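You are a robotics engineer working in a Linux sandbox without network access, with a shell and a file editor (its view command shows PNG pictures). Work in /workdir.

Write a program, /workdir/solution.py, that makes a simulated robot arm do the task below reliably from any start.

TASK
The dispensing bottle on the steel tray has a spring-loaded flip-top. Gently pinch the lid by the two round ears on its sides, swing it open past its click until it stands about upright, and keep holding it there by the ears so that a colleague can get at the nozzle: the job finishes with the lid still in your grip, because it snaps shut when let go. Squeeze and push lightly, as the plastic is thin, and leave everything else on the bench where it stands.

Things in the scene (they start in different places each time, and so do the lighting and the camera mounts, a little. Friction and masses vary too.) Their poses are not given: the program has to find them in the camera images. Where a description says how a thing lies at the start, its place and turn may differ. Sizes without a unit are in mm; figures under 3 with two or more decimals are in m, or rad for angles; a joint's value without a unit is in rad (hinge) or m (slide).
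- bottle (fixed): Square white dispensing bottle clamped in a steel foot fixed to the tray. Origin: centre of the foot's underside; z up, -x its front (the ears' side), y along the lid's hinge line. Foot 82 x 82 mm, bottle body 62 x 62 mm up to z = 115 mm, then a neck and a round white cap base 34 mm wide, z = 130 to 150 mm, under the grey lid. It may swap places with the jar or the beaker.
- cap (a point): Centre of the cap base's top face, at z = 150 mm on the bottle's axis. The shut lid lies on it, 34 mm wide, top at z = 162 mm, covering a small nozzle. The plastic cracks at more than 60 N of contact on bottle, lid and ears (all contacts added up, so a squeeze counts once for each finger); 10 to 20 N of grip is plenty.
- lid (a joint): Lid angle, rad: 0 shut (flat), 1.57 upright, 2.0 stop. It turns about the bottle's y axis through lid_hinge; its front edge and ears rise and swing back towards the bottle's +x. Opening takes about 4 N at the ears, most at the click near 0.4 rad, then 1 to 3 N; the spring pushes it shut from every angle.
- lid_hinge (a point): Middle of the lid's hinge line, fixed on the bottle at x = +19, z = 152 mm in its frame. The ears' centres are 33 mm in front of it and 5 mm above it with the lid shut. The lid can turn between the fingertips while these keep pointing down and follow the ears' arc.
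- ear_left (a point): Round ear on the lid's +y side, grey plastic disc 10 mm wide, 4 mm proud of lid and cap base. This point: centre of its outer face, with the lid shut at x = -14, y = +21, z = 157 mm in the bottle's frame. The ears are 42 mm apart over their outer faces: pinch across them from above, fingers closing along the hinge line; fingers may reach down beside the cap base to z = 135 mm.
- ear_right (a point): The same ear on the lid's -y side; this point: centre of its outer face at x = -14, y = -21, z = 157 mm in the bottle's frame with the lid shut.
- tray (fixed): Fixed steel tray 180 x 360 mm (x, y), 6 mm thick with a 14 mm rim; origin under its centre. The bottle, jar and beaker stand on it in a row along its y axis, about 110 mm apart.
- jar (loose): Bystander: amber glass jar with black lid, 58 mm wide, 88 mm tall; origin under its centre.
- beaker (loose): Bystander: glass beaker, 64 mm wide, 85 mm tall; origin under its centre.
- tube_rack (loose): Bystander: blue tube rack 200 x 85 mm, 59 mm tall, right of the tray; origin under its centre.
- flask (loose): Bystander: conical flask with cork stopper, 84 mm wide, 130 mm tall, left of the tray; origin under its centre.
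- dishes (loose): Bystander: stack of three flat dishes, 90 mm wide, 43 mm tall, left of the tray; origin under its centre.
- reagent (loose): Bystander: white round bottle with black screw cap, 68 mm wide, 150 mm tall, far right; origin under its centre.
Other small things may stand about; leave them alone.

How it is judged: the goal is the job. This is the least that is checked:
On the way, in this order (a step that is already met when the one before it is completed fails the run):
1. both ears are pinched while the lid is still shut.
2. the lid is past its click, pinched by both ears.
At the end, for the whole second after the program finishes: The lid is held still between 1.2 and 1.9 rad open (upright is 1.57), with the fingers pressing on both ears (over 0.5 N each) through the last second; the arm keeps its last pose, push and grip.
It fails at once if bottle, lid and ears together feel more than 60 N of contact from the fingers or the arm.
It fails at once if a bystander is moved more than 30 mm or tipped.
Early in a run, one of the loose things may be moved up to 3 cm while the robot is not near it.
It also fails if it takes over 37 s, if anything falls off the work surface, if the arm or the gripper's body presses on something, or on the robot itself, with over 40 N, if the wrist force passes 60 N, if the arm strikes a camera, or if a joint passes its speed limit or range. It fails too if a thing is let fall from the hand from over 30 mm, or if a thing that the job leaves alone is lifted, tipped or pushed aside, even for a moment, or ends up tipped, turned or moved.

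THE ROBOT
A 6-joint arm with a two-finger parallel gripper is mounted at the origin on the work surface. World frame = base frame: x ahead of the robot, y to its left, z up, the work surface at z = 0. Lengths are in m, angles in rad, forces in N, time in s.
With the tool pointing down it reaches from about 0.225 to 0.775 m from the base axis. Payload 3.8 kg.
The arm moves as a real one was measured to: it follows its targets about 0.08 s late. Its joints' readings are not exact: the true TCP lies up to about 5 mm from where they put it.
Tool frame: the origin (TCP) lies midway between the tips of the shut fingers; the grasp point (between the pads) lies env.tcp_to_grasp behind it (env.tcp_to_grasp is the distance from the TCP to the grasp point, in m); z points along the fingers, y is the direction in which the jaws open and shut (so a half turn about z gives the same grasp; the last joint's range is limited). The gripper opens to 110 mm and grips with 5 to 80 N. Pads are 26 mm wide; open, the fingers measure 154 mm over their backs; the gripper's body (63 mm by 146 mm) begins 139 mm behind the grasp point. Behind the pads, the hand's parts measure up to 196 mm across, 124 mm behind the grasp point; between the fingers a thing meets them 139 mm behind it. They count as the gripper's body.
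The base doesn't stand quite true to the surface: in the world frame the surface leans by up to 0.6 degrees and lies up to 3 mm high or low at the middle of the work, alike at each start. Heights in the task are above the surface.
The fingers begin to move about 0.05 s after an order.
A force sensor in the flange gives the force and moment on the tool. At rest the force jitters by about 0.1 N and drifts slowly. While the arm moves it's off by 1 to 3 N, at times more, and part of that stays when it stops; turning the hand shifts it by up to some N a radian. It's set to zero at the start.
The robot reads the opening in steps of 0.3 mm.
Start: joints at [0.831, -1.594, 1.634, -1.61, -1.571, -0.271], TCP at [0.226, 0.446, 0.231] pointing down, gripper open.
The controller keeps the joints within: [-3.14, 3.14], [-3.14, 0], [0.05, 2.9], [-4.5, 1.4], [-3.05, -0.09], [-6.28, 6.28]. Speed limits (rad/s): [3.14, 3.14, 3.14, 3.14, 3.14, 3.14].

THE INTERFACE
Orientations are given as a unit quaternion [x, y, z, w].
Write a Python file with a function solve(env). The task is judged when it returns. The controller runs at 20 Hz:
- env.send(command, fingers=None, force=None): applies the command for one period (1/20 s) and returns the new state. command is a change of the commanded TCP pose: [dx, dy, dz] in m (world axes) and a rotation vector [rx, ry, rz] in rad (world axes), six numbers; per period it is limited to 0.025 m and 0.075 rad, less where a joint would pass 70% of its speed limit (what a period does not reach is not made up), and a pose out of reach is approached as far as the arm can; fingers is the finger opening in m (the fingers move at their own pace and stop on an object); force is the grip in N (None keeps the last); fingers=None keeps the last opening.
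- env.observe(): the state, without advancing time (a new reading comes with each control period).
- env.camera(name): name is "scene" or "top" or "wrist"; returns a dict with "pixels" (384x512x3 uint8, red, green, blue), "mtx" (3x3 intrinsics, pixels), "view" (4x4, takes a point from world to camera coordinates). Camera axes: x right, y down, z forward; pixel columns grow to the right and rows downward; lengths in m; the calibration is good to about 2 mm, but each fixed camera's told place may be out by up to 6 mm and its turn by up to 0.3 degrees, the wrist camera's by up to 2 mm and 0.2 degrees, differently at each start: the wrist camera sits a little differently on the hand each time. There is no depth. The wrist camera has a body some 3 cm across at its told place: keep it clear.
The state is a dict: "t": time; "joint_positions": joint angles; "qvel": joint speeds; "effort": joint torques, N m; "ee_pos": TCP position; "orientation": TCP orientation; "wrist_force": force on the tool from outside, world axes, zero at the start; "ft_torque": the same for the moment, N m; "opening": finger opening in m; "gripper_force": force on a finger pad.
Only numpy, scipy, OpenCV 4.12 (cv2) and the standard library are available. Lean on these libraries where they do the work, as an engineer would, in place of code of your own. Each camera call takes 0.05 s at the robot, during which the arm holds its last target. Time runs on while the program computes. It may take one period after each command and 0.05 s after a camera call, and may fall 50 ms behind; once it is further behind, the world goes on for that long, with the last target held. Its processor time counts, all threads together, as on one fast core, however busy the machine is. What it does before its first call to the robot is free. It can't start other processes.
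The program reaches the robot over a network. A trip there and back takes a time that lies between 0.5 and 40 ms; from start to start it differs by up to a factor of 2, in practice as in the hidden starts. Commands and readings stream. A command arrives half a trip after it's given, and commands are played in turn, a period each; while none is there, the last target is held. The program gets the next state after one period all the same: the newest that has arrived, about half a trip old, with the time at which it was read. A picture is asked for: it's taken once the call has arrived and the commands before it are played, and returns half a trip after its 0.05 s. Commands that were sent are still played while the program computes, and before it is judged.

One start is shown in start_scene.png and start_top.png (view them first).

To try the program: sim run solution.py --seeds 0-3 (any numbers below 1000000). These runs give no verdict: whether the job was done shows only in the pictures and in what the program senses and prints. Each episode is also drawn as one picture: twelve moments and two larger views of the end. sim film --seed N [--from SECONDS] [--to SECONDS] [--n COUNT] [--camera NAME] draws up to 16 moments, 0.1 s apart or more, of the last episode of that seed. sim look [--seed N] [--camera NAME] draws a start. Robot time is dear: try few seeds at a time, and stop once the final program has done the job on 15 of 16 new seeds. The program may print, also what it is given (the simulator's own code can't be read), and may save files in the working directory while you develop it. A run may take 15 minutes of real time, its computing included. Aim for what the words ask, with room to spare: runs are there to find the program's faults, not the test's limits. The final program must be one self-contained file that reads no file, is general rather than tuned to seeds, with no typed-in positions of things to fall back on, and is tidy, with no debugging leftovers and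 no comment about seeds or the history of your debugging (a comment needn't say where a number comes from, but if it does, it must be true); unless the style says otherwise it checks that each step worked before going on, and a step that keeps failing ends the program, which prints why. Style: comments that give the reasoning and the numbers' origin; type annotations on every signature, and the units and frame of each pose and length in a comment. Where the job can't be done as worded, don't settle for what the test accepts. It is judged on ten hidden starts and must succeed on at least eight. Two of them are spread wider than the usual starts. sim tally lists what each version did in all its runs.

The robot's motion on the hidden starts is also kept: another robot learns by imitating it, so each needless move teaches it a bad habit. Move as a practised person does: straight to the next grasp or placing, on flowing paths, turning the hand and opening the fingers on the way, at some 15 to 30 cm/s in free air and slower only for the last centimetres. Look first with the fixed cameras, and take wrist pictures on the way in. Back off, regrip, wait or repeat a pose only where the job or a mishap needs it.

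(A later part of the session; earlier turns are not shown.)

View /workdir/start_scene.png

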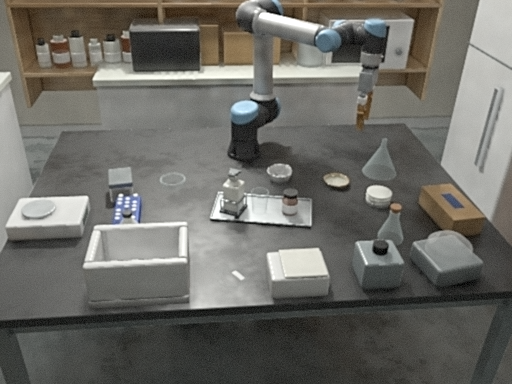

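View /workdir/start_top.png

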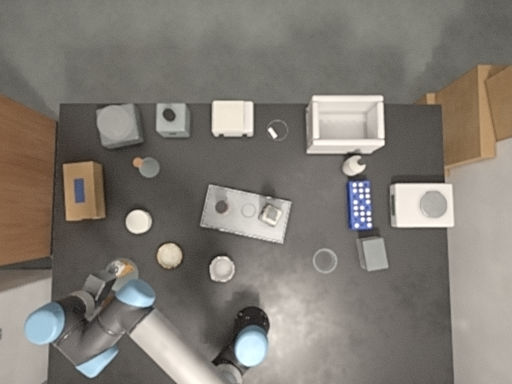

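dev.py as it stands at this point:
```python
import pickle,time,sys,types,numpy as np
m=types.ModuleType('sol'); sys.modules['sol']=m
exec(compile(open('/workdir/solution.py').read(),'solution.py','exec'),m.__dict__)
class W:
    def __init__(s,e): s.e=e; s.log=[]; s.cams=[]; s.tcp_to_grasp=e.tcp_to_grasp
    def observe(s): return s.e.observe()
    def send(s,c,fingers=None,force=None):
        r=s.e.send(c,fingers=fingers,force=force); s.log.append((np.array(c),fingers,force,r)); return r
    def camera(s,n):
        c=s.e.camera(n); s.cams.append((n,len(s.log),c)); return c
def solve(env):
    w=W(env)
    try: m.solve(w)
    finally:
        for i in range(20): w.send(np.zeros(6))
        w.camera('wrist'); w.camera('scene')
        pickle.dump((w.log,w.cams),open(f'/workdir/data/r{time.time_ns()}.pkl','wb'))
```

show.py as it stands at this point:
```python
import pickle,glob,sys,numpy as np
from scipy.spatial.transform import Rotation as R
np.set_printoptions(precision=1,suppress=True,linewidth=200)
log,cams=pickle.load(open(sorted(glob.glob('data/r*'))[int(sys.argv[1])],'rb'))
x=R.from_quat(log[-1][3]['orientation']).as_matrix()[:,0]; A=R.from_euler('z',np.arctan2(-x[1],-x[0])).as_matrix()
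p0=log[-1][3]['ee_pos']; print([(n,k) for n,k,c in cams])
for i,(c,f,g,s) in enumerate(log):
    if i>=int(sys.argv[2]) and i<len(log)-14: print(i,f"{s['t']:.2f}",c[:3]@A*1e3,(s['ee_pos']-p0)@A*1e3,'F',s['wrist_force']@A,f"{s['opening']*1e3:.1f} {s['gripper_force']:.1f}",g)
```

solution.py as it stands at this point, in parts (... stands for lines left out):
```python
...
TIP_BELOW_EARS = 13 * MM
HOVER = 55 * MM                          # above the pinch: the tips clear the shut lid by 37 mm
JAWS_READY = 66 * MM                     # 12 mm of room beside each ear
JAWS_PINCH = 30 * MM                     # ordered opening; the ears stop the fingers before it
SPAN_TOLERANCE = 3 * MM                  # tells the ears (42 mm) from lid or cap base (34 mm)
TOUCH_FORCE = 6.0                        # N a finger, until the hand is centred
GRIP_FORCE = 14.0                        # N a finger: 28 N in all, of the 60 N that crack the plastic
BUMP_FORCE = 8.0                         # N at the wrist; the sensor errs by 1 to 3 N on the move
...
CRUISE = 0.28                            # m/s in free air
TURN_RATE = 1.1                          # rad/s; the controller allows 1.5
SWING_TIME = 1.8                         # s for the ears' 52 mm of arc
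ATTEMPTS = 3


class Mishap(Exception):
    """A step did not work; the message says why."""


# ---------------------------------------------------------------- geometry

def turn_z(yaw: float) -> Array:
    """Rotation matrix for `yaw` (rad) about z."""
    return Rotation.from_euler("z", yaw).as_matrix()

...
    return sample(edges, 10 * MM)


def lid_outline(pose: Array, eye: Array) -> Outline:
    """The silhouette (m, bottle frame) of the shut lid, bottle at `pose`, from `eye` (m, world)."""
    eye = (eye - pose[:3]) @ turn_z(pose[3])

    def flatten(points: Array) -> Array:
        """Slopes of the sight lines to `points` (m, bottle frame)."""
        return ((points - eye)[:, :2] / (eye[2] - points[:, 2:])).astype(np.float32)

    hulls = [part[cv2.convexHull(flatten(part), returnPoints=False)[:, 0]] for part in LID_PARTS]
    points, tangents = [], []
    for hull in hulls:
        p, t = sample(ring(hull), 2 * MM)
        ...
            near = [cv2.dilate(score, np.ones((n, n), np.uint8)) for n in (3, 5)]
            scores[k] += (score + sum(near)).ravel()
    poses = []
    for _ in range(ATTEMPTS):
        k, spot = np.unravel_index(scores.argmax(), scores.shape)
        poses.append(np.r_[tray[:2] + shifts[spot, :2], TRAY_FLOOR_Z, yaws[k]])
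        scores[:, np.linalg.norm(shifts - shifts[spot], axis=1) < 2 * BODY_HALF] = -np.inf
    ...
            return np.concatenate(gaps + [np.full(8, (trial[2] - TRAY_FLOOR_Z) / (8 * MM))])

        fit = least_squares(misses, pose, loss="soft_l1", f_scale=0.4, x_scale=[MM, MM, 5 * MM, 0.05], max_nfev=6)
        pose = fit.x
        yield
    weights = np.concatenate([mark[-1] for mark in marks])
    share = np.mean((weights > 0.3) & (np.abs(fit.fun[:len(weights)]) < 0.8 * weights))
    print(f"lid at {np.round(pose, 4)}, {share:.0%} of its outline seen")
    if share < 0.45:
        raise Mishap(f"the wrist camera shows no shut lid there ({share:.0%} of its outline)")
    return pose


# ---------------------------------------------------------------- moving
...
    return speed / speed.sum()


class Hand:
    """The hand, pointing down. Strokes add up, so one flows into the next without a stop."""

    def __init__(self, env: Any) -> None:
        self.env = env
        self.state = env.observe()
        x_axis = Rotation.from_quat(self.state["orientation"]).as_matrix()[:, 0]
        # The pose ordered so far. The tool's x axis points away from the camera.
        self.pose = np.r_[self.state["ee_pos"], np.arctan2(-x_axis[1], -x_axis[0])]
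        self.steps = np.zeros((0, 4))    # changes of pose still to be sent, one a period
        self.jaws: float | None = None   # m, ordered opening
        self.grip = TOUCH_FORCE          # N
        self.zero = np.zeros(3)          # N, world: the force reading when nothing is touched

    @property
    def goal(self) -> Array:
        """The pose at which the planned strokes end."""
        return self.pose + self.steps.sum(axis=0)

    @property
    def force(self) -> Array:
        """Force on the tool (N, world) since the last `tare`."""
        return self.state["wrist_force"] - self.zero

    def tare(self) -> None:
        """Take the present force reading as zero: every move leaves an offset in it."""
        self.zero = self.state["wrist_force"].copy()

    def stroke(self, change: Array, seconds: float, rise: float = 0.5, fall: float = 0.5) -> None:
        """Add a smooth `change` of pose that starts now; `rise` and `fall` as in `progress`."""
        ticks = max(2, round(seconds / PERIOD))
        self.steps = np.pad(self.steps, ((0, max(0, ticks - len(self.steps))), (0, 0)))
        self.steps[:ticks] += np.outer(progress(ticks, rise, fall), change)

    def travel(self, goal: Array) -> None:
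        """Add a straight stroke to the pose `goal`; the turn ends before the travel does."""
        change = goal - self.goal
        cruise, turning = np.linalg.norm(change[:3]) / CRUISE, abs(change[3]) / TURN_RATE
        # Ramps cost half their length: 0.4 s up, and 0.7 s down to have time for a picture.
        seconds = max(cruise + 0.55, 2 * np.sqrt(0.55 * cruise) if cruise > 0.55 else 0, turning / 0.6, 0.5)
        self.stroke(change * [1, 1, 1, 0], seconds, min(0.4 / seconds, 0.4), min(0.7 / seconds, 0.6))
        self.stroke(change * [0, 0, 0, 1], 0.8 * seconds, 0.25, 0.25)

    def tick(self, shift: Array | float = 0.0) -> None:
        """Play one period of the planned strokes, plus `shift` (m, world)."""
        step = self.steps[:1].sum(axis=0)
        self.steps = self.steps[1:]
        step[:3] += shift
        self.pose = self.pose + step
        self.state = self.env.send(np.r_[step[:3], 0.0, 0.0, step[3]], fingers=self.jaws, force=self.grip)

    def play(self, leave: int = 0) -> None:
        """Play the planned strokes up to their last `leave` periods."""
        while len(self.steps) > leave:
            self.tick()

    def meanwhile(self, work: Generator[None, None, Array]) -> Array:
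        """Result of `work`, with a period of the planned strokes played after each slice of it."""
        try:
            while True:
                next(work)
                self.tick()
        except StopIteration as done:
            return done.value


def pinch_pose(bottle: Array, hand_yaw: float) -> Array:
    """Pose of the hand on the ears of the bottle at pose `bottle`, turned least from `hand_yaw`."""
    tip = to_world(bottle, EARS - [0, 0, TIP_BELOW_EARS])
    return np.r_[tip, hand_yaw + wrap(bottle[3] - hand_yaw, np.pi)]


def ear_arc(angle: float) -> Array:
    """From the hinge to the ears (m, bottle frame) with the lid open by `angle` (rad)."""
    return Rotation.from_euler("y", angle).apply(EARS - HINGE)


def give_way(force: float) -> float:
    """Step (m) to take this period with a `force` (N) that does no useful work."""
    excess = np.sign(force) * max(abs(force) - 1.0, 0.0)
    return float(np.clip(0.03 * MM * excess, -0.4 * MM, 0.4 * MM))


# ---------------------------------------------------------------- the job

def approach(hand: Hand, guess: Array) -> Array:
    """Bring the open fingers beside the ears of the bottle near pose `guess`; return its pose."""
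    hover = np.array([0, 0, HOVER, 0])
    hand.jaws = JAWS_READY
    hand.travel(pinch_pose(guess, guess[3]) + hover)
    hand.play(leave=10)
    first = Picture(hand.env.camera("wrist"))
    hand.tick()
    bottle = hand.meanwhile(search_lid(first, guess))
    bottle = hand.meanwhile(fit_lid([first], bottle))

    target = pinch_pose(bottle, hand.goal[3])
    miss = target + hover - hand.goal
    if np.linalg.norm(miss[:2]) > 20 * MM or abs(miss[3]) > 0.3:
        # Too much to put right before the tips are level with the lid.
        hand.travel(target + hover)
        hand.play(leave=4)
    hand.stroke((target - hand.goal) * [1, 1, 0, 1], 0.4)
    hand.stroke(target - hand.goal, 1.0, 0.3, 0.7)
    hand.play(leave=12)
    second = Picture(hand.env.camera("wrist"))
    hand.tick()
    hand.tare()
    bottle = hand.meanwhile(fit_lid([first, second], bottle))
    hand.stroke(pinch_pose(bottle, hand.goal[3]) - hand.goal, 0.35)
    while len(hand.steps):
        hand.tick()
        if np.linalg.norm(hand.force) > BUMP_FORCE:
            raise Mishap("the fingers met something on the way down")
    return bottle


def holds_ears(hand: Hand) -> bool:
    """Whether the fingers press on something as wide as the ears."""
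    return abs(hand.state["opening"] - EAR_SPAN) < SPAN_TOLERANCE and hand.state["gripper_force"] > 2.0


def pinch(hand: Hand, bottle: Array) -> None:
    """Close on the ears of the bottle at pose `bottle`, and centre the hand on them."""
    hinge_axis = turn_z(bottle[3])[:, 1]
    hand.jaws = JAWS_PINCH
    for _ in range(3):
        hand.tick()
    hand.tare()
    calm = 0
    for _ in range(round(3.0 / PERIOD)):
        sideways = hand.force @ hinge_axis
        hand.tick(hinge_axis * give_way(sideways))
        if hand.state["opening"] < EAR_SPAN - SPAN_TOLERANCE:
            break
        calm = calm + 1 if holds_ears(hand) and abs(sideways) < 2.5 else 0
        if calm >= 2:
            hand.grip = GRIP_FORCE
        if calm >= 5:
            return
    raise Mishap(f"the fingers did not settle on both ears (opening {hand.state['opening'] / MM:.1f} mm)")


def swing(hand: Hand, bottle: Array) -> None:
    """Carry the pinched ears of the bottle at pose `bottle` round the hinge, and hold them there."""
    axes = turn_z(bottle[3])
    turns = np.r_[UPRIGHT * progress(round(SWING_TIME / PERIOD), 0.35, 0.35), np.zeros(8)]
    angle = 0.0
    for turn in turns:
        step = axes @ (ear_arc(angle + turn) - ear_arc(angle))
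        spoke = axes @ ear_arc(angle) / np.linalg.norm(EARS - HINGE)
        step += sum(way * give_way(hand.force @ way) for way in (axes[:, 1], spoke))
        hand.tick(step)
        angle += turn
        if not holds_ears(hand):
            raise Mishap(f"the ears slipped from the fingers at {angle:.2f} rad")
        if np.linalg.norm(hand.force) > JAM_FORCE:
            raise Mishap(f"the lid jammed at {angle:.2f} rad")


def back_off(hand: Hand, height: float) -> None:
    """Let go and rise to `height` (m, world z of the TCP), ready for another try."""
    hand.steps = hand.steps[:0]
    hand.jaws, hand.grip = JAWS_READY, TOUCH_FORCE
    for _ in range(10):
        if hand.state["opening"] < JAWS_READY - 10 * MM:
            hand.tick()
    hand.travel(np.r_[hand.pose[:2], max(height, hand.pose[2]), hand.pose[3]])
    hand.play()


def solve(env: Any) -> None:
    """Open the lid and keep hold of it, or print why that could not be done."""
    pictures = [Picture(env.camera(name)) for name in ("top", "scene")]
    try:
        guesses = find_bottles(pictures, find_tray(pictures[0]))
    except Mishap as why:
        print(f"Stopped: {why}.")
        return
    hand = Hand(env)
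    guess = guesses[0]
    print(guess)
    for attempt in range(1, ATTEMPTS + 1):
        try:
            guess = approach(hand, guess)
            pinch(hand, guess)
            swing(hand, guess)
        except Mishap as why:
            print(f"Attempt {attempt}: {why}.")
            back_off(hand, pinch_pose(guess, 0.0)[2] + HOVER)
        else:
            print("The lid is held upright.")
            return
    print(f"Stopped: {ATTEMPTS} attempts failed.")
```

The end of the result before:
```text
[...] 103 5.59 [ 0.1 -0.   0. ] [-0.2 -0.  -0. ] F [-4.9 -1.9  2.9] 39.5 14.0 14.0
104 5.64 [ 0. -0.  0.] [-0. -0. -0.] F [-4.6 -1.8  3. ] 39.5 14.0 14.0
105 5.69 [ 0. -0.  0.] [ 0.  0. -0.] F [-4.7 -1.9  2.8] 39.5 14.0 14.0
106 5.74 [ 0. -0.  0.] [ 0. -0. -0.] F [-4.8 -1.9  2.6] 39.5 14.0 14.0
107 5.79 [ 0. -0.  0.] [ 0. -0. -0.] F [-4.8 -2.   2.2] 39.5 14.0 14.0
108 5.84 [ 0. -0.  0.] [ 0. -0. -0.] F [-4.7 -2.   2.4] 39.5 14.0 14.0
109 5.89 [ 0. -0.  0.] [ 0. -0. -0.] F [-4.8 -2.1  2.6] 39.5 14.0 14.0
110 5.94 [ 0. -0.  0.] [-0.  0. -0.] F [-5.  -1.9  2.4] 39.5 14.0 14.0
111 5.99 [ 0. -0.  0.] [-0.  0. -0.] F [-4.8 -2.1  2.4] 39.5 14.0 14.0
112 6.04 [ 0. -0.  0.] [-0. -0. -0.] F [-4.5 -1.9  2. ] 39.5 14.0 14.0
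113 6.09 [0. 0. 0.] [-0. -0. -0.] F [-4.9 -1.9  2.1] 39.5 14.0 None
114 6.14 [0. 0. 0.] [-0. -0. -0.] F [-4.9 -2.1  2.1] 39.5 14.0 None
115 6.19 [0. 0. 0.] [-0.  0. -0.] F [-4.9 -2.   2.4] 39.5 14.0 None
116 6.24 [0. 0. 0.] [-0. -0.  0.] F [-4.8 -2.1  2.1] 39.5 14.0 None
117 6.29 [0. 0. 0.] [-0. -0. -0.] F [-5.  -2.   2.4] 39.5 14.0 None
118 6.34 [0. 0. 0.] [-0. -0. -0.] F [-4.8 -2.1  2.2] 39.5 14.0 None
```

View /workdir/pics/film_16_2.png

```bash
cd /workdir; cat > endv.py <<'E'
import pickle,glob,sys,numpy as np,cv2
from solution import *
n=int(sys.argv[1]); rows=[]
for f in sorted(glob.glob('data/r*'))[-n:]:
    log,cams=pickle.load(open(f,'rb'))
    W=[c for nme,k,c in cams if nme=='wrist']
    e=log[-1][3]['ee_pos']; row=[]
    for c in (W[0],W[1],W[-1]):
        u,v=Picture(c).project((e+[-.015,0,-.012 if c is not W[-1] else 0])[None])[0].astype(int)
        row.append(cv2.resize(cv2.getRectSubPix(c['pixels'][...,::-1].copy(),(130,110),(float(u),float(v))),None,fx=3.6,fy=3.6,interpolation=cv2.INTER_CUBIC))
    c=cams[-1][2];u,v=Picture(c).project(e[None])[0]
    row.append(cv2.resize(cv2.getRectSubPix(c['pixels'][...,::-1].copy(),(65,55),(float(u),float(v))),None,fx=7.2,fy=7.2,interpolation=cv2.INTER_CUBIC))
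    rows.append(np.hstack(row))
cv2.imwrite('pics/end.png',np.vstack(rows))
E
python3 endv.py 1
```

View /workdir/pics/end.png

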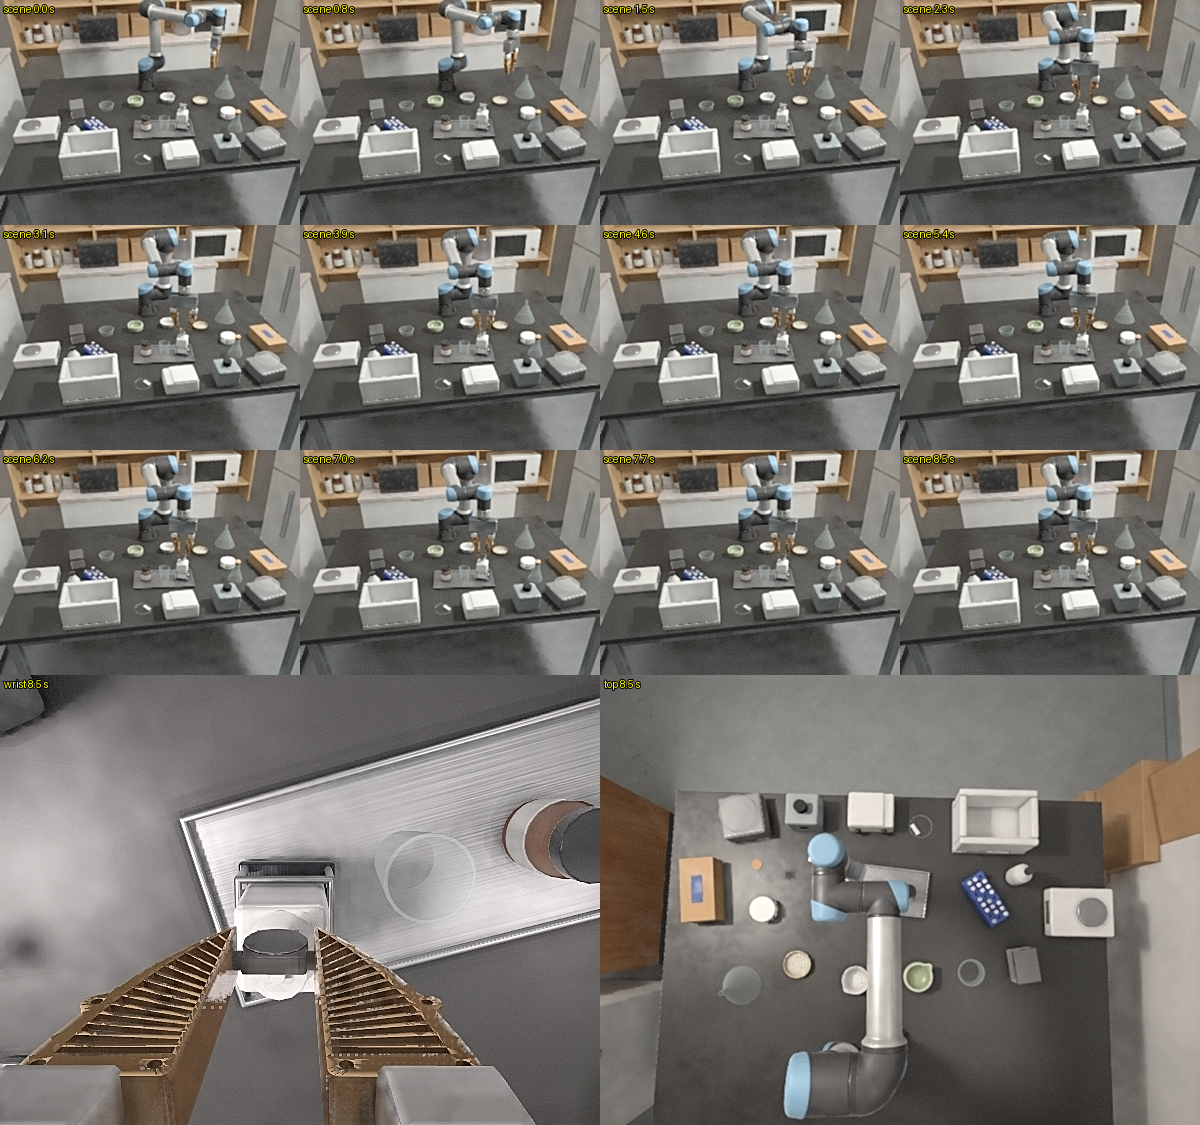

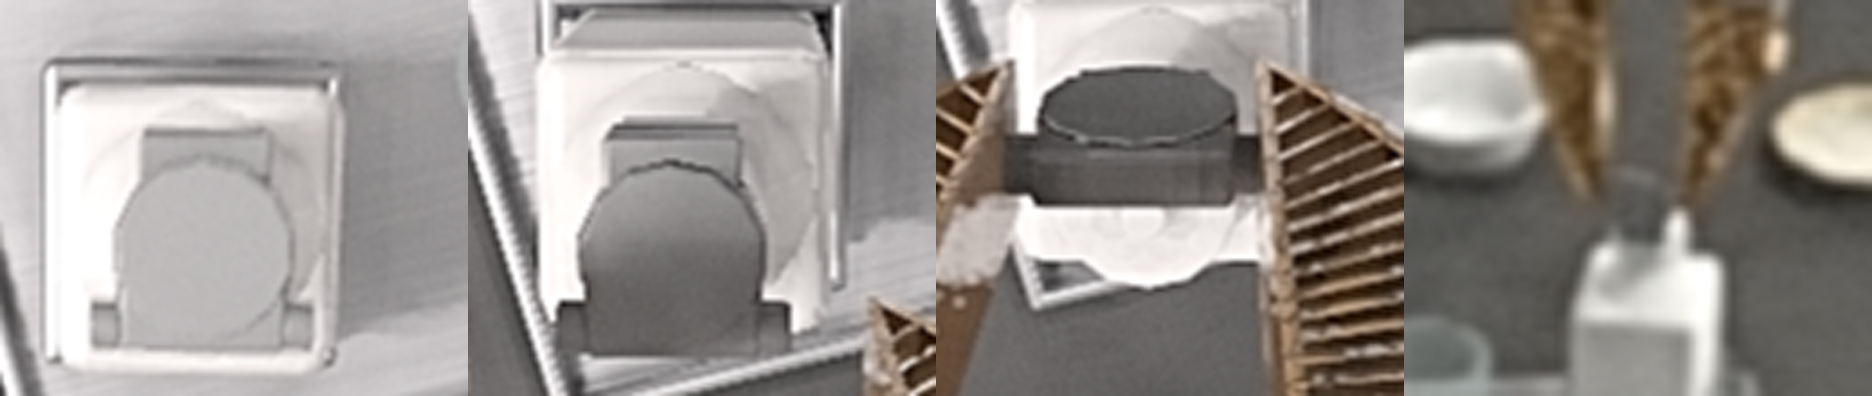

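```bash
cd /workdir; python3 - <<'E'
s=open('solution.py').read()
def rep(a,b):
    global s
    assert s.count(a)==1,a
    s=s.replace(a,b)
rep('''JAWS_PINCH = 30 * MM                     # ordered opening; the ears stop the fingers before it
SPAN_TOLERANCE = 3 * MM                  # tells the ears (42 mm) from lid or cap base (34 mm)
''','''JAWS_NEAR = 50 * MM                      # from here on the fingers close slowly
JAWS_PINCH = 30 * MM                     # the ears stop the fingers before this
CLOSING_SPEED = 0.04                     # m/s; left to themselves the fingers close at 0.3
ON_EARS = (36 * MM, 44 * MM)             # opening: the ears read about 40 mm, the lid is 8 mm narrower
''')
rep('''ATTEMPTS = 3

''','''ATTEMPTS = 4                             # at up to 8 s each, within the 37 s allowed

''')
rep('''message says why."""

''','''message says why."""


class LidNotSeen(Mishap):
    """The wrist camera does not show the lid where it was expected."""

''')
rep('''def lid_outline(pose: Array, eye: Array) -> Outline:
    """The silhouette (m, bottle frame) of the shut lid, bottle at `pose`, from `eye` (m, world)."""
''','''def opened(points: Array, angle: float) -> Array:
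    """Where `points` of the shut lid are (m, bottle frame) once it is open by `angle` (rad)."""
    return HINGE + Rotation.from_euler("y", angle).apply(points - HINGE)


def lid_outline(pose: Array, eye: Array, angle: float = 0.0) -> Outline:
    """The lid's silhouette (m, bottle frame) from `eye` (m, world), open by `angle` (rad)."""
''')
rep('''    hulls = [part[cv2.convexHull(flatten(part), returnPoints=False)[:, 0]] for part in LID_PARTS]
''','''    parts = [opened(part, angle) for part in LID_PARTS]
    hulls = [part[cv2.convexHull(flatten(part), returnPoints=False)[:, 0]] for part in parts]
''')
rep('''    for _ in range(ATTEMPTS):
        k, spot''','''    for _ in range(3):                   # one for each thing on the tray
        k, spot''')
rep('''        pose = fit.x
        yield
''','''        pose = fit.x
    yield
''')
rep('''raise Mishap(f"the wrist camera shows no shut lid there ({share:.0%} of its outline)")
    return pose
''','''raise LidNotSeen(f"the wrist camera shows no shut lid there ({share:.0%} of its outline)")
    return pose


def lid_angle(picture: Picture, pose: Array) -> float:
    """The angle (rad) at which the lid of the bottle at `pose` best fits the picture."""
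    slack = np.array([-0.7, 0.0, 0.7]) * MM              # the pose is good to about a pixel
    angles = np.arange(0.0, 2.01, 0.05)
    scores = [picture.support(pose, lid_outline(pose, picture.eye, angle), grid(slack, slack)).max()
              for angle in angles]
    return float(angles[np.argmax(scores)])
''')
i=s.index('class Hand:')
s=s[:i]+'''class Hand:
    """The hand, pointing down. Strokes add up, so one flows into the next without a stop."""

    def __init__(self, env: Any) -> None:
        self.env = env
        self.state = env.observe()
        self.pose = self.read_pose()     # the pose ordered so far
        self.steps = np.zeros((0, 4))    # changes of pose still to be sent, one a period
        self.jaws = JAWS_READY           # m, ordered opening
        self.grip = TOUCH_FORCE          # N a finger
        self.zero = np.zeros(3)          # N, world: the force reading when nothing is touched
        self.limit = np.inf              # N; more force than this is a mishap

    def read_pose(self) -> Array:
        """The pose that the joints report. The tool's x axis points away from the camera."""
        x_axis = Rotation.from_quat(self.state["orientation"]).as_matrix()[:, 0]
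        return np.r_[self.state["ee_pos"], np.arctan2(-x_axis[1], -x_axis[0])]

    @property
    def goal(self) -> Array:
        """The pose at which the planned strokes end."""
        return self.pose + self.steps.sum(axis=0)

    @property
    def force(self) -> Array:
        """Force on the tool (N, world) since the last call of `watch`."""
        return self.state["wrist_force"] - self.zero

    @property
    def on_ears(self) -> bool:
        """Whether the fingers press on something as wide as the ears."""
        return ON_EARS[0] < self.state["opening"] < ON_EARS[1] and self.state["gripper_force"] > self.grip / 4

    def watch(self, limit: float) -> None:
        """Zero the force, as every move leaves an offset in it, and allow `limit` (N) from now on."""
        self.zero, self.limit = self.state["wrist_force"].copy(), limit

    def stroke(self, change: Array, seconds: float, rise: float = 0.5, fall: float = 0.5) -> None:
        """Add a smooth `change` of pose that starts now; `rise` and `fall` as in `progress`."""
        ticks = max(2, round(seconds / PERIOD))
        self.steps = np.pad(self.steps, ((0, max(0, ticks - len(self.steps))), (0, 0)))
        self.steps[:ticks] += np.outer(progress(ticks, rise, fall), change)

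    def travel(self, goal: Array) -> None:
        """Add a straight stroke to the pose `goal`; the turn ends before the travel does."""
        change = goal - self.goal
        rise, fall = 0.4, 0.8            # s; the long fall leaves time to look and to correct
        # A ramp costs half its length. The turn takes 0.8 of the time, at 0.75 of its top rate.
        seconds = max(np.linalg.norm(change[:3]) / CRUISE + (rise + fall) / 2,
                      abs(change[3]) / TURN_RATE / (0.8 * 0.75))
        ramps = max(seconds, rise + fall)
        self.stroke(change * [1, 1, 1, 0], seconds, rise / ramps, fall / ramps)
        self.stroke(change * [0, 0, 0, 1], 0.8 * seconds, 0.25, 0.25)

    def tick(self, shift: Array | float = 0.0) -> None:
        """Play one period of the planned strokes, plus `shift` (m, world)."""
        step = self.steps[:1].sum(axis=0)
        self.steps = self.steps[1:]
        step[:3] += shift
        self.pose = self.pose + step
        self.state = self.env.send(np.r_[step[:3], 0.0, 0.0, step[3]], fingers=self.jaws, force=self.grip)
        if np.linalg.norm(self.force) > self.limit:
            raise Mishap(f"the hand met {np.linalg.norm(self.force):.0f} N of resistance")

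    def play(self, leave: int = 0) -> None:
        """Play the planned strokes up to their last `leave` periods."""
        while len(self.steps) > leave:
            self.tick()

    def look(self) -> Picture:
        """A wrist picture. The next command goes out at once, to keep the hitch in the move short."""
        shot = self.env.camera("wrist")
        self.tick()
        return Picture(shot)

    def meanwhile(self, work: Generator[None, None, Array]) -> Array:
        """Result of `work`, with a period of the planned strokes played after each slice of it."""
        try:
            while True:
                next(work)
                self.tick()
        except StopIteration as done:
            return done.value


def pinch_pose(bottle: Array, hand_yaw: float) -> Array:
    """Pose of the hand on the ears of the bottle at pose `bottle`, turned least from `hand_yaw`."""
    tip = to_world(bottle, EARS - [0, 0, TIP_BELOW_EARS])
    return np.r_[tip, hand_yaw + wrap(bottle[3] - hand_yaw, np.pi)]


def give_way(force: float) -> float:
    """Step (m) to take this period along a `force` (N) that does no useful work.

    The first newton is left alone as sensor error. The gain is low as the arm answers 0.1 s late.
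    """
    excess = np.sign(force) * max(abs(force) - 1.0, 0.0)
    return float(np.clip(0.03 * MM * excess, -0.4 * MM, 0.4 * MM))


# ---------------------------------------------------------------- the job

def approach(hand: Hand, guess: Array) -> Array:
    """Bring the open fingers beside the ears of the bottle near pose `guess`; return its pose."""
    hover = np.array([0, 0, HOVER, 0])
    hand.travel(pinch_pose(guess, guess[3]) + hover)
    hand.play(leave=13)                  # some 7 cm short: the lid is in view, clear of the fingers
    first = hand.look()
    bottle = hand.meanwhile(search_lid(first, guess))
    bottle = hand.meanwhile(fit_lid([first], bottle))

    target = pinch_pose(bottle, hand.goal[3])
    miss = target - hand.goal
    if np.linalg.norm(miss[:2]) > 25 * MM or abs(miss[3]) > 0.3:
        # Too much to put right before the tips are level with the lid.
        hand.travel(target + hover)
        hand.play(leave=6)
    hand.stroke((target - hand.goal) * [1, 1, 0, 1], 0.35, 0.3, 0.7)
    hand.stroke(target - hand.goal, 1.05, 0.4, 0.6)
    hand.play(leave=11)                  # the tips are just above the lid
    hand.watch(BUMP_FORCE)
    # The two viewpoints together give the height, which one picture shows only poorly.
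    bottle = hand.meanwhile(fit_lid([first, hand.look()], bottle))
    hand.stroke(pinch_pose(bottle, hand.goal[3]) - hand.goal, 0.35)
    hand.play(leave=3)
    hand.jaws = JAWS_NEAR
    hand.play()
    if np.linalg.norm((hand.read_pose() - hand.pose)[:3]) > 6 * MM:
        raise Mishap("the arm did not reach the ears")
    return bottle


def pinch(hand: Hand, bottle: Array) -> None:
    """Close on the ears of the bottle at pose `bottle`, and centre the hand on them.

    The bottle is fixed and the jaws close symmetrically, so off centre one finger would take all
    the load. That shows as a force along the hinge, which the hand yields to.
    """
    hinge_axis = turn_z(bottle[3])[:, 1]
    hand.watch(JAM_FORCE)
    calm = 0
    for _ in range(round(2.5 / PERIOD)):
        hand.jaws = max(JAWS_PINCH, hand.jaws - CLOSING_SPEED * PERIOD)
        hand.tick(hinge_axis * give_way(hand.force @ hinge_axis))
        if hand.state["opening"] < ON_EARS[0]:
            break
        calm = calm + 1 if hand.on_ears and abs(hand.force @ hinge_axis) < TOUCH_FORCE / 2 else 0
        if calm >= 2:
            hand.jaws, hand.grip = JAWS_PINCH, GRIP_FORCE
        if calm >= 5:
            return
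    raise Mishap(f"the fingers did not settle on both ears (opening {hand.state['opening'] / MM:.1f} mm)")


def swing(hand: Hand, bottle: Array, start: float, end: float) -> None:
    """Carry the pinched ears from lid angle `start` to `end` (rad); the bottle is at pose `bottle`.

    The arc is followed by its increments, so it does not matter where on the pads the ears sit.
    Across the arc, where the hinge allows no motion, the hand yields.
    """
    axes = turn_z(bottle[3])
    ticks = round(SWING_TIME * np.sqrt(abs(end - start) / UPRIGHT) / PERIOD)
    # The last, empty periods let the arm catch up and the side forces fade.
    turns = np.r_[(end - start) * progress(ticks, 0.35, 0.35), np.zeros(5)]
    angle = start
    for turn in turns:
        spoke = axes @ (opened(EARS, angle) - HINGE)
        step = axes @ (opened(EARS, angle + turn) - opened(EARS, angle))
        for way in (axes[:, 1], spoke / np.linalg.norm(spoke)):
            step += way * give_way(hand.force @ way)
        hand.tick(step)
        angle += turn
        if not hand.on_ears:
            raise Mishap(f"the ears slipped from the fingers at {angle:.2f} rad")


def open_lid(hand: Hand, bottle: Array) -> float:
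    """Swing the pinched lid of the bottle at pose `bottle` upright; return the angle seen (rad)."""
    swing(hand, bottle, 0.0, UPRIGHT)
    return lid_angle(Picture(hand.env.camera("wrist")), bottle)


def back_off(hand: Hand, height: float) -> None:
    """Let go and rise to `height` (m, world z of the TCP), ready for another try."""
    hand.watch(np.inf)
    hand.steps = hand.steps[:0]
    hand.jaws, hand.grip = JAWS_READY, TOUCH_FORCE
    for _ in range(6):                   # the arm comes to rest and the fingers open
        hand.tick()
    hand.pose = hand.read_pose()
    if hand.pose[2] < height - 10 * MM:
        hand.travel(np.r_[hand.pose[:2], height, hand.pose[3]])
        hand.play()


def solve(env: Any) -> None:
    """Open the lid and keep hold of it, or print why that could not be done."""
    pictures = [Picture(env.camera(name)) for name in ("top", "scene")]
    try:
        guesses = find_bottles(pictures, find_tray(pictures[0]))
    except Mishap as why:
        print(f"Stopped: {why}.")
        return
    hand = Hand(env)
    # If the lid is not seen, the likeliest place gets a second look before the others are tried.
    bottle = guesses[0]
    for attempt in range(1, ATTEMPTS + 1):
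        try:
            bottle = approach(hand, bottle)
            pinch(hand, bottle)
            angle = open_lid(hand, bottle)
        except Mishap as why:
            print(f"Attempt {attempt}: {why}.")
            back_off(hand, pinch_pose(bottle, 0.0)[2] + HOVER)
            if isinstance(why, LidNotSeen) and guesses:
                bottle = guesses.pop(0)
        else:
            print(f"Holding the lid by its ears, {angle:.2f} rad open.")
            return
    print(f"Stopped: all {ATTEMPTS} attempts failed.")
'''
open('solution.py','w').write(s)
E
sim run dev.py --seeds 1,3,8,9 || sim run dev.py --seeds 7-10; python3 endv.py 4; python3 show.py -1 30
```

View /workdir/pics/end.png

```text
seed 1: ran (9.12 s, 0.1 s of it while the program computed)
  peaks (forces smoothed over 0.04 s; joint_speed as a share of its limit): {'wrist_N': 9.33, 'joint_speed': 0.18}
  printed:
    lid at [0.6466 0.1164 0.0051 0.0401], 83% of its outline seen
    lid at [0.6465 0.1166 0.0071 0.0428], 81% of its outline seen
    Holding the lid by its ears, 1.50 rad open.
seed 3: ran (8.92 s, 0.12 s of it while the program computed)
  peaks (forces smoothed over 0.04 s; joint_speed as a share of its limit): {'wrist_N': 7.09, 'joint_speed': 0.23}
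  printed:
    lid at [ 0.502  -0.0727  0.0029  0.1493], 71% of its outline seen
    lid at [ 0.5019 -0.0717  0.0074  0.1379], 46% of its outline seen
    Holding the lid by its ears, 1.50 rad open.
seed 8: ran (7.8 s, 0.09 s of it while the program computed)
  peaks (forces smoothed over 0.04 s; joint_speed as a share of its limit): {'wrist_N': 6.7, 'joint_speed': 0.2}
  printed:
    lid at [0.3707 0.2899 0.0048 0.5273], 70% of its outline seen
    lid at [0.3706 0.2916 0.0089 0.5264], 61% of its outline seen
    Holding the lid by its ears, 1.55 rad open.
seed 9: ran (9.26 s, 0.17 s of it while the program computed)
  peaks (forces smoothed over 0.04 s; joint_speed as a share of its limit): {'wrist_N': 7.96, 'joint_speed': 0.22}
  printed:
    lid at [ 0.5418 -0.0586  0.0069  0.4531], 70% of its outline seen
    lid at [ 0.5418 -0.0583  0.0081  0.4596], 52% of its outline seen
    Holding the lid by its ears, 1.50 rad open.
seed 1 drawn, picture: /workdir/pics/film_20_1.png
seed 3 drawn, picture: /workdir/pics/film_20_3.png
seed 8 drawn, picture: /workdir/pics/film_20_8.png
seed 9 drawn, picture: /workdir/pics/film_20_9.png
4 run
[('top', 0), ('scene', 0), ('wrist', 41), ('wrist', 55), ('wrist', 125), ('wrist', 145), ('scene', 145)]
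30 1.87 [  1.2 -14.   -0.6] [-53.8 237.   34.9] F [-0.8 -0.8  0.4] 66.1 0.0 6.0
31 1.92 [  1.2 -14.   -0.6] [-52.6 222.9  34.3] F [-0.7 -0.5  0.3] 66.1 0.0 6.0
32 1.97 [  1.2 -14.   -0.6] [-51.4 208.9  33.7] F [-0.4 -0.8 -0.7] 66.1 0.0 6.0
33 2.02 [  1.2 -14.   -0.6] [-50.3 194.8  33. ] F [-1.7 -1.6 -0.6] 66.1 0.0 6.0
34 2.07 [  1.2 -14.   -0.6] [-49.1 180.8  32.4] F [-0.1 -0.1 -0.8] 66.1 0.0 6.0
35 2.12 [  1.2 -14.   -0.6] [-47.9 166.7  31.8] F [ 0.2  0.1 -0.8] 66.1 0.0 6.0
36 2.17 [  1.2 -14.   -0.6] [-46.8 152.7  31.2] F [-0.7  0.5 -0.6] 66.1 0.0 6.0
37 2.22 [  1.2 -14.   -0.6] [-45.6 138.6  30.6] F [-0.6  0.1 -0.2] 66.1 0.0 6.0
38 2.27 [  1.2 -14.   -0.6] [-44.5 124.6  30. ] F [-0.9 -0.2  0.1] 66.1 0.0 6.0
39 2.32 [  1.1 -13.8  -0.6] [-43.3 110.5  29.4] F [-1.6 -0.2 -0.8] 66.1 0.0 6.0
40 2.37 [  1.1 -13.3  -0.6] [-42.1  96.6  28.7] F [-0.5 -1.3  0.4] 66.1 0.0 6.0
41 2.49 [  1.  -12.5  -0.6] [-40.4  72.1  27.3] F [-1.7 -0.5 -0.6] 66.1 0.0 6.0
42 2.54 [  1.  -11.6  -0.5] [-39.8  66.8  27.3] F [-1.5  2.8  0.4] 66.1 0.0 6.0
43 2.59 [  0.9 -10.4  -0.5] [-38.9  56.9  27. ] F [-1.3 -0.1 -0.1] 66.1 0.0 6.0
44 2.64 [ 0.8 -9.2 -0.4] [-38.   46.   26.6] F [-0.3 -0.9  0.1] 66.1 0.0 6.0
45 2.69 [ 0.5 -7.8 -0.4] [-37.2  35.8  26.1] F [-1.3 -1.3  0.5] 66.1 0.0 6.0
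46 2.74 [-0.3 -6.6 -0.7] [-36.5  26.8  25.6] F [-1.1 -1.5  0.2] 66.1 0.0 6.0
47 2.79 [-0.6 -5.3 -1.3] [-36.3  19.   25. ] F [-0.2 -1.   0.6] 66.1 0.0 6.0
48 2.84 [-0.6 -4.  -2.1] [-36.6  12.5  24.2] F [-1.4 -0.3  0.3] 66.1 0.0 6.0
49 2.89 [-0.3 -2.7 -3. ] [-37.1   7.4  22.8] F [-0.6 -0.2  1.1] 66.1 0.0 6.0
50 2.94 [-0.1 -1.7 -3.8] [-37.5   3.5  20.6] F [-0.5 -1.   0.3] 66.1 0.0 6.0
51 2.99 [ 0.  -0.8 -4.6] [-37.8   0.9  17.5] F [-0.9 -0.9  0.3] 66.1 0.0 6.0
52 3.04 [ 0.  -0.3 -5. ] [-37.9  -0.8  13.7] F [-1.4 -1.5  0.7] 66.1 0.0 6.0
53 3.09 [ 0.  -0.  -5.1] [-37.9  -1.7   9.1] F [-1.6 -1.1  0.2] 66.1 0.0 6.0
54 3.14 [ 0.   0.  -5.1] [-37.9  -1.9   4.1] F [-1.3 -0.6  0.2] 66.1 0.0 6.0
55 3.27 [ 0.   0.  -4.8] [-38.1  -1.8  -5.2] F [-1.6 -0.5 -0.6] 66.1 0.0 6.0
56 3.32 [ 0.   0.  -4.4] [-37.9  -2.   -7. ] F [-1.2 -0.9  1.8] 66.1 0.0 6.0
57 3.37 [ 0.   0.  -3.9] [-37.8  -2.1 -10.7] F [-1.5 -0.3  1.1] 66.1 0.0 6.0
58 3.42 [ 0.   0.  -3.2] [-37.9  -2.  -14.9] F [-1.1 -0.4 -0.1] 66.1 0.0 6.0
59 3.47 [ 0.   0.  -2.4] [-37.9  -1.9 -18.8] F [-1.9 -0.7 -1.3] 66.1 0.0 6.0
60 3.52 [ 0.   0.  -1.7] [-37.9  -1.8 -21.9] F [-1.7 -0.8 -0.1] 66.1 0.0 6.0
61 3.57 [ 0.   0.  -1.2] [-37.9  -1.8 -24.3] F [-1.2 -0.8 -0.6] 66.1 0.0 6.0
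62 3.62 [ 0.   0.  -0.8] [-37.9  -1.8 -25.9] F [-1.2 -0.6  0.2] 66.1 0.0 6.0
63 3.67 [ 0.   0.  -0.5] [-37.8  -1.8 -27.2] F [-1.6 -0.7 -0.2] 66.1 0.0 6.0
64 3.72 [ 0.   0.  -0.2] [-37.8  -1.8 -27.9] F [-1.7 -1.  -0. ] 63.0 0.0 6.0
65 3.77 [ 0.  0. -0.] [-37.8  -1.8 -28.4] F [-1.5 -1.1 -0.1] 54.8 0.0 6.0
66 3.82 [0. 0. 0.] [-37.8  -1.8 -28.6] F [-1.1 -1.1 -0.3] 51.7 0.0 6.0
67 3.87 [0. 0. 0.] [-37.8  -1.8 -28.6] F [-1.3 -1.2 -0.2] 49.9 0.0 6.0
68 3.92 [0. 0. 0.] [-37.8  -1.8 -28.6] F [-1.2 -1.2 -0.1] 47.7 0.0 6.0
69 3.97 [0. 0. 0.] [-37.8  -1.8 -28.6] F [-1.1 -1.2 -0.4] 45.9 0.0 6.0
70 4.02 [0. 0. 0.] [-37.8  -1.7 -28.6] F [-1.   1.3 -0.1] 43.8 1.1 6.0
71 4.07 [-0.  0.  0.] [-37.8  -1.4 -28.7] F [-1.6  5.4  0.8] 41.9 3.1 6.0
72 4.12 [-0.   0.2  0. ] [-37.8  -0.9 -28.8] F [-2.   8.4  1.7] 40.4 5.9 6.0
73 4.17 [-0.   0.3  0. ] [-37.8  -0.7 -28.8] F [-2.2  6.5  1.6] 40.1 6.0 6.0
74 4.22 [-0.   0.2  0. ] [-37.8  -0.6 -28.8] F [-2.1  5.8  1.5] 40.1 6.0 6.0
75 4.27 [-0.   0.2  0. ] [-37.8  -0.5 -28.7] F [-1.9  4.4  1. ] 40.1 6.0 6.0
76 4.32 [-0.   0.1  0. ] [-37.8  -0.4 -28.7] F [-1.8  3.9  0.7] 39.8 6.0 6.0
77 4.37 [-0.   0.1  0. ] [-37.8  -0.4 -28.7] F [-1.5  3.3  0. ] 39.8 6.0 6.0
78 4.42 [-0.   0.1  0. ] [-37.8  -0.3 -28.7] F [-1.3  2.7  0.1] 39.8 6.0 6.0
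79 4.47 [-0.   0.1  0. ] [-37.8  -0.3 -28.7] F [-1.5  1.8 -0.4] 39.8 6.0 6.0
80 4.52 [-0.   0.1  0. ] [-37.8  -0.3 -28.7] F [-1.4  1.3 -0.6] 39.8 6.0 6.0
81 4.57 [-0.  0.  0.] [-37.8  -0.2 -28.7] F [-1.3  0.6 -0.7] 39.5 13.9 14.0
82 4.62 [-0.  0.  0.] [-37.8  -0.2 -28.7] F [-1.   0.4 -0.7] 39.5 14.0 14.0
83 4.67 [-0.  0.  0.] [-37.8  -0.2 -28.7] F [-1.2  0.3 -0.7] 39.5 14.0 14.0
84 4.72 [0. 0. 0.] [-37.8  -0.2 -28.7] F [-1.2  0.1 -0.7] 39.5 14.0 14.0
85 4.77 [0.  0.  0.1] [-37.8  -0.2 -28.7] F [-1.4 -0.1 -0.9] 39.5 14.0 14.0
86 4.82 [0.  0.  0.2] [-37.8  -0.2 -28.6] F [-0.9 -0.1 -1.3] 39.5 14.0 14.0
87 4.87 [0.1 0.  0.4] [-37.8  -0.2 -28.6] F [-0.5 -0.4 -2.7] 39.5 14.0 14.0
88 4.92 [0.1 0.  0.6] [-37.8  -0.1 -28.4] F [-0.5 -0.2 -3.1] 39.5 14.0 14.0
89 4.97 [0.2 0.  0.9] [-37.7  -0.1 -28. ] F [-0.9 -0.8 -3.5] 39.5 14.0 14.0
90 5.02 [0.3 0.  1.1] [-37.6  -0.1 -27.4] F [-1.  -0.7 -4.3] 39.5 14.0 14.0
91 5.07 [0.4 0.  1.4] [-37.4  -0.1 -26.5] F [-0.9 -0.6 -5.2] 39.5 14.0 14.0
92 5.12 [0.6 0.  1.6] [-37.2  -0.1 -25.4] F [-1.5 -0.2 -5.2] 39.5 14.0 14.0
93 5.17 [0.7 0.  1.8] [-36.8  -0.1 -24.1] F [-2.3 -0.4 -5.2] 39.5 14.0 14.0
94 5.22 [0.9 0.  1.9] [-36.3  -0.1 -22.5] F [-2.5 -0.5 -5.7] 39.5 14.0 14.0
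95 5.27 [1.1 0.  1.9] [-35.6  -0.1 -20.7] F [-3.7 -0.6 -5.9] 39.5 14.0 14.0
96 5.32 [1.2 0.  1.9] [-34.8  -0.1 -18.9] F [-3.9 -0.8 -6.1] 39.5 14.0 14.0
97 5.37 [1.3 0.  1.8] [-33.8  -0.1 -17. ] F [-4.4 -0.4 -5.7] 39.5 14.0 14.0
98 5.42 [1.4 0.  1.7] [-32.6  -0.1 -15.2] F [-4.9  0.1 -5.1] 39.5 14.0 14.0
99 5.47 [1.6 0.  1.6] [-31.3  -0.  -13.4] F [-6.4  0.  -5.1] 39.5 14.0 14.0
100 5.52 [1.7 0.  1.5] [-29.9  -0.1 -11.7] F [-7.2  0.8 -3.5] 39.5 14.0 14.0
101 5.57 [1.8 0.  1.4] [-28.4  -0.1 -10.1] F [-7.4  1.  -2.9] 39.5 14.0 14.0
102 5.62 [1.8 0.  1.3] [-26.8  -0.1  -8.5] F [-7.9  1.  -2.2] 39.5 14.0 14.0
103 5.67 [1.9 0.  1.2] [-25.   -0.1  -7.1] F [-7.9  0.8 -1.5] 39.5 14.0 14.0
104 5.72 [2. 0. 1.] [-23.1  -0.   -5.8] F [-7.8  0.2 -1. ] 39.5 14.0 14.0
105 5.77 [2.1 0.  0.9] [-21.2  -0.   -4.6] F [-7.6  1.2  0.5] 39.5 14.0 14.0
106 5.82 [2.1 0.  0.8] [-19.1  -0.   -3.5] F [-7.6  1.1  0.2] 39.5 14.0 14.0
107 5.87 [2.2 0.  0.6] [-17.   -0.   -2.5] F [-7.   1.4  0.9] 39.5 14.0 14.0
108 5.92 [2.1 0.  0.5] [-14.8  -0.   -1.7] F [-7.   1.4  1.1] 39.5 14.0 14.0
109 5.97 [2.1 0.  0.3] [-12.6  -0.   -1. ] F [-6.2  1.7  1.5] 39.5 14.0 14.0
110 6.02 [1.9 0.1 0.2] [-10.5  -0.   -0.5] F [-4.9  0.8  2.3] 39.5 14.0 14.0
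111 6.07 [1.7 0.  0.1] [-8.4  0.  -0.2] F [-5.2 -0.1  1.9] 39.5 14.0 14.0
112 6.12 [ 1.4  0.  -0. ] [-6.5  0.   0. ] F [-5.1  0.2  2.1] 39.5 14.0 14.0
113 6.17 [ 1.2  0.  -0. ] [-4.8  0.   0.1] F [-4.7 -0.2  2.1] 39.5 14.0 14.0
114 6.22 [ 0.9  0.  -0.1] [-3.3  0.   0.1] F [-4.2 -0.   2. ] 39.5 14.0 14.0
115 6.27 [ 0.6  0.  -0.1] [-2.1 -0.   0.1] F [-4.2 -0.6  2.5] 39.5 14.0 14.0
116 6.32 [ 0.4  0.  -0. ] [-1.3 -0.   0.1] F [-4.6 -0.6  2.6] 39.5 14.0 14.0
117 6.37 [0.2 0.  0. ] [-0.7 -0.   0. ] F [-4.4 -0.5  2.1] 39.5 14.0 14.0
118 6.42 [0.1 0.  0. ] [-0.3 -0.  -0. ] F [-4.7 -0.5  2.1] 39.5 14.0 14.0
119 6.47 [0. 0. 0.] [-0.1 -0.  -0. ] F [-4.6 -0.6  1.8] 39.5 14.0 14.0
120 6.52 [0. 0. 0.] [-0. -0. -0.] F [-4.3 -0.6  1.6] 39.5 14.0 14.0
121 6.57 [0. 0. 0.] [ 0.  0. -0.] F [-4.6 -0.5  1.6] 39.5 14.0 14.0
122 6.62 [0. 0. 0.] [ 0. -0. -0.] F [-4.5 -0.7  1.4] 39.5 14.0 14.0
123 6.67 [0. 0. 0.] [ 0. -0. -0.] F [-4.6 -0.6  1.6] 39.5 14.0 14.0
124 6.72 [0. 0. 0.] [ 0.  0. -0.] F [-4.5 -0.6  1.2] 39.5 14.0 14.0
125 6.85 [0. 0. 0.] [-0. -0. -0.] F [-4.5 -0.8  1.2] 39.5 14.0 None
126 6.90 [0. 0. 0.] [-0. -0. -0.] F [-4.5 -0.7  1.5] 39.5 14.0 None
127 6.95 [0. 0. 0.] [-0. -0.  0.] F [-4.6 -0.8  1.2] 39.5 14.0 None
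128 7.00 [0. 0. 0.] [-0. -0. -0.] F [-4.6 -0.7  1.3] 39.5 14.0 None
129 7.05 [0. 0. 0.] [-0. -0. -0.] F [-4.4 -0.7  1.6] 39.5 14.0 None
130 7.10 [0. 0. 0.] [-0. -0.  0.] F [-4.6 -0.8  1.3] 39.5 14.0 None
```

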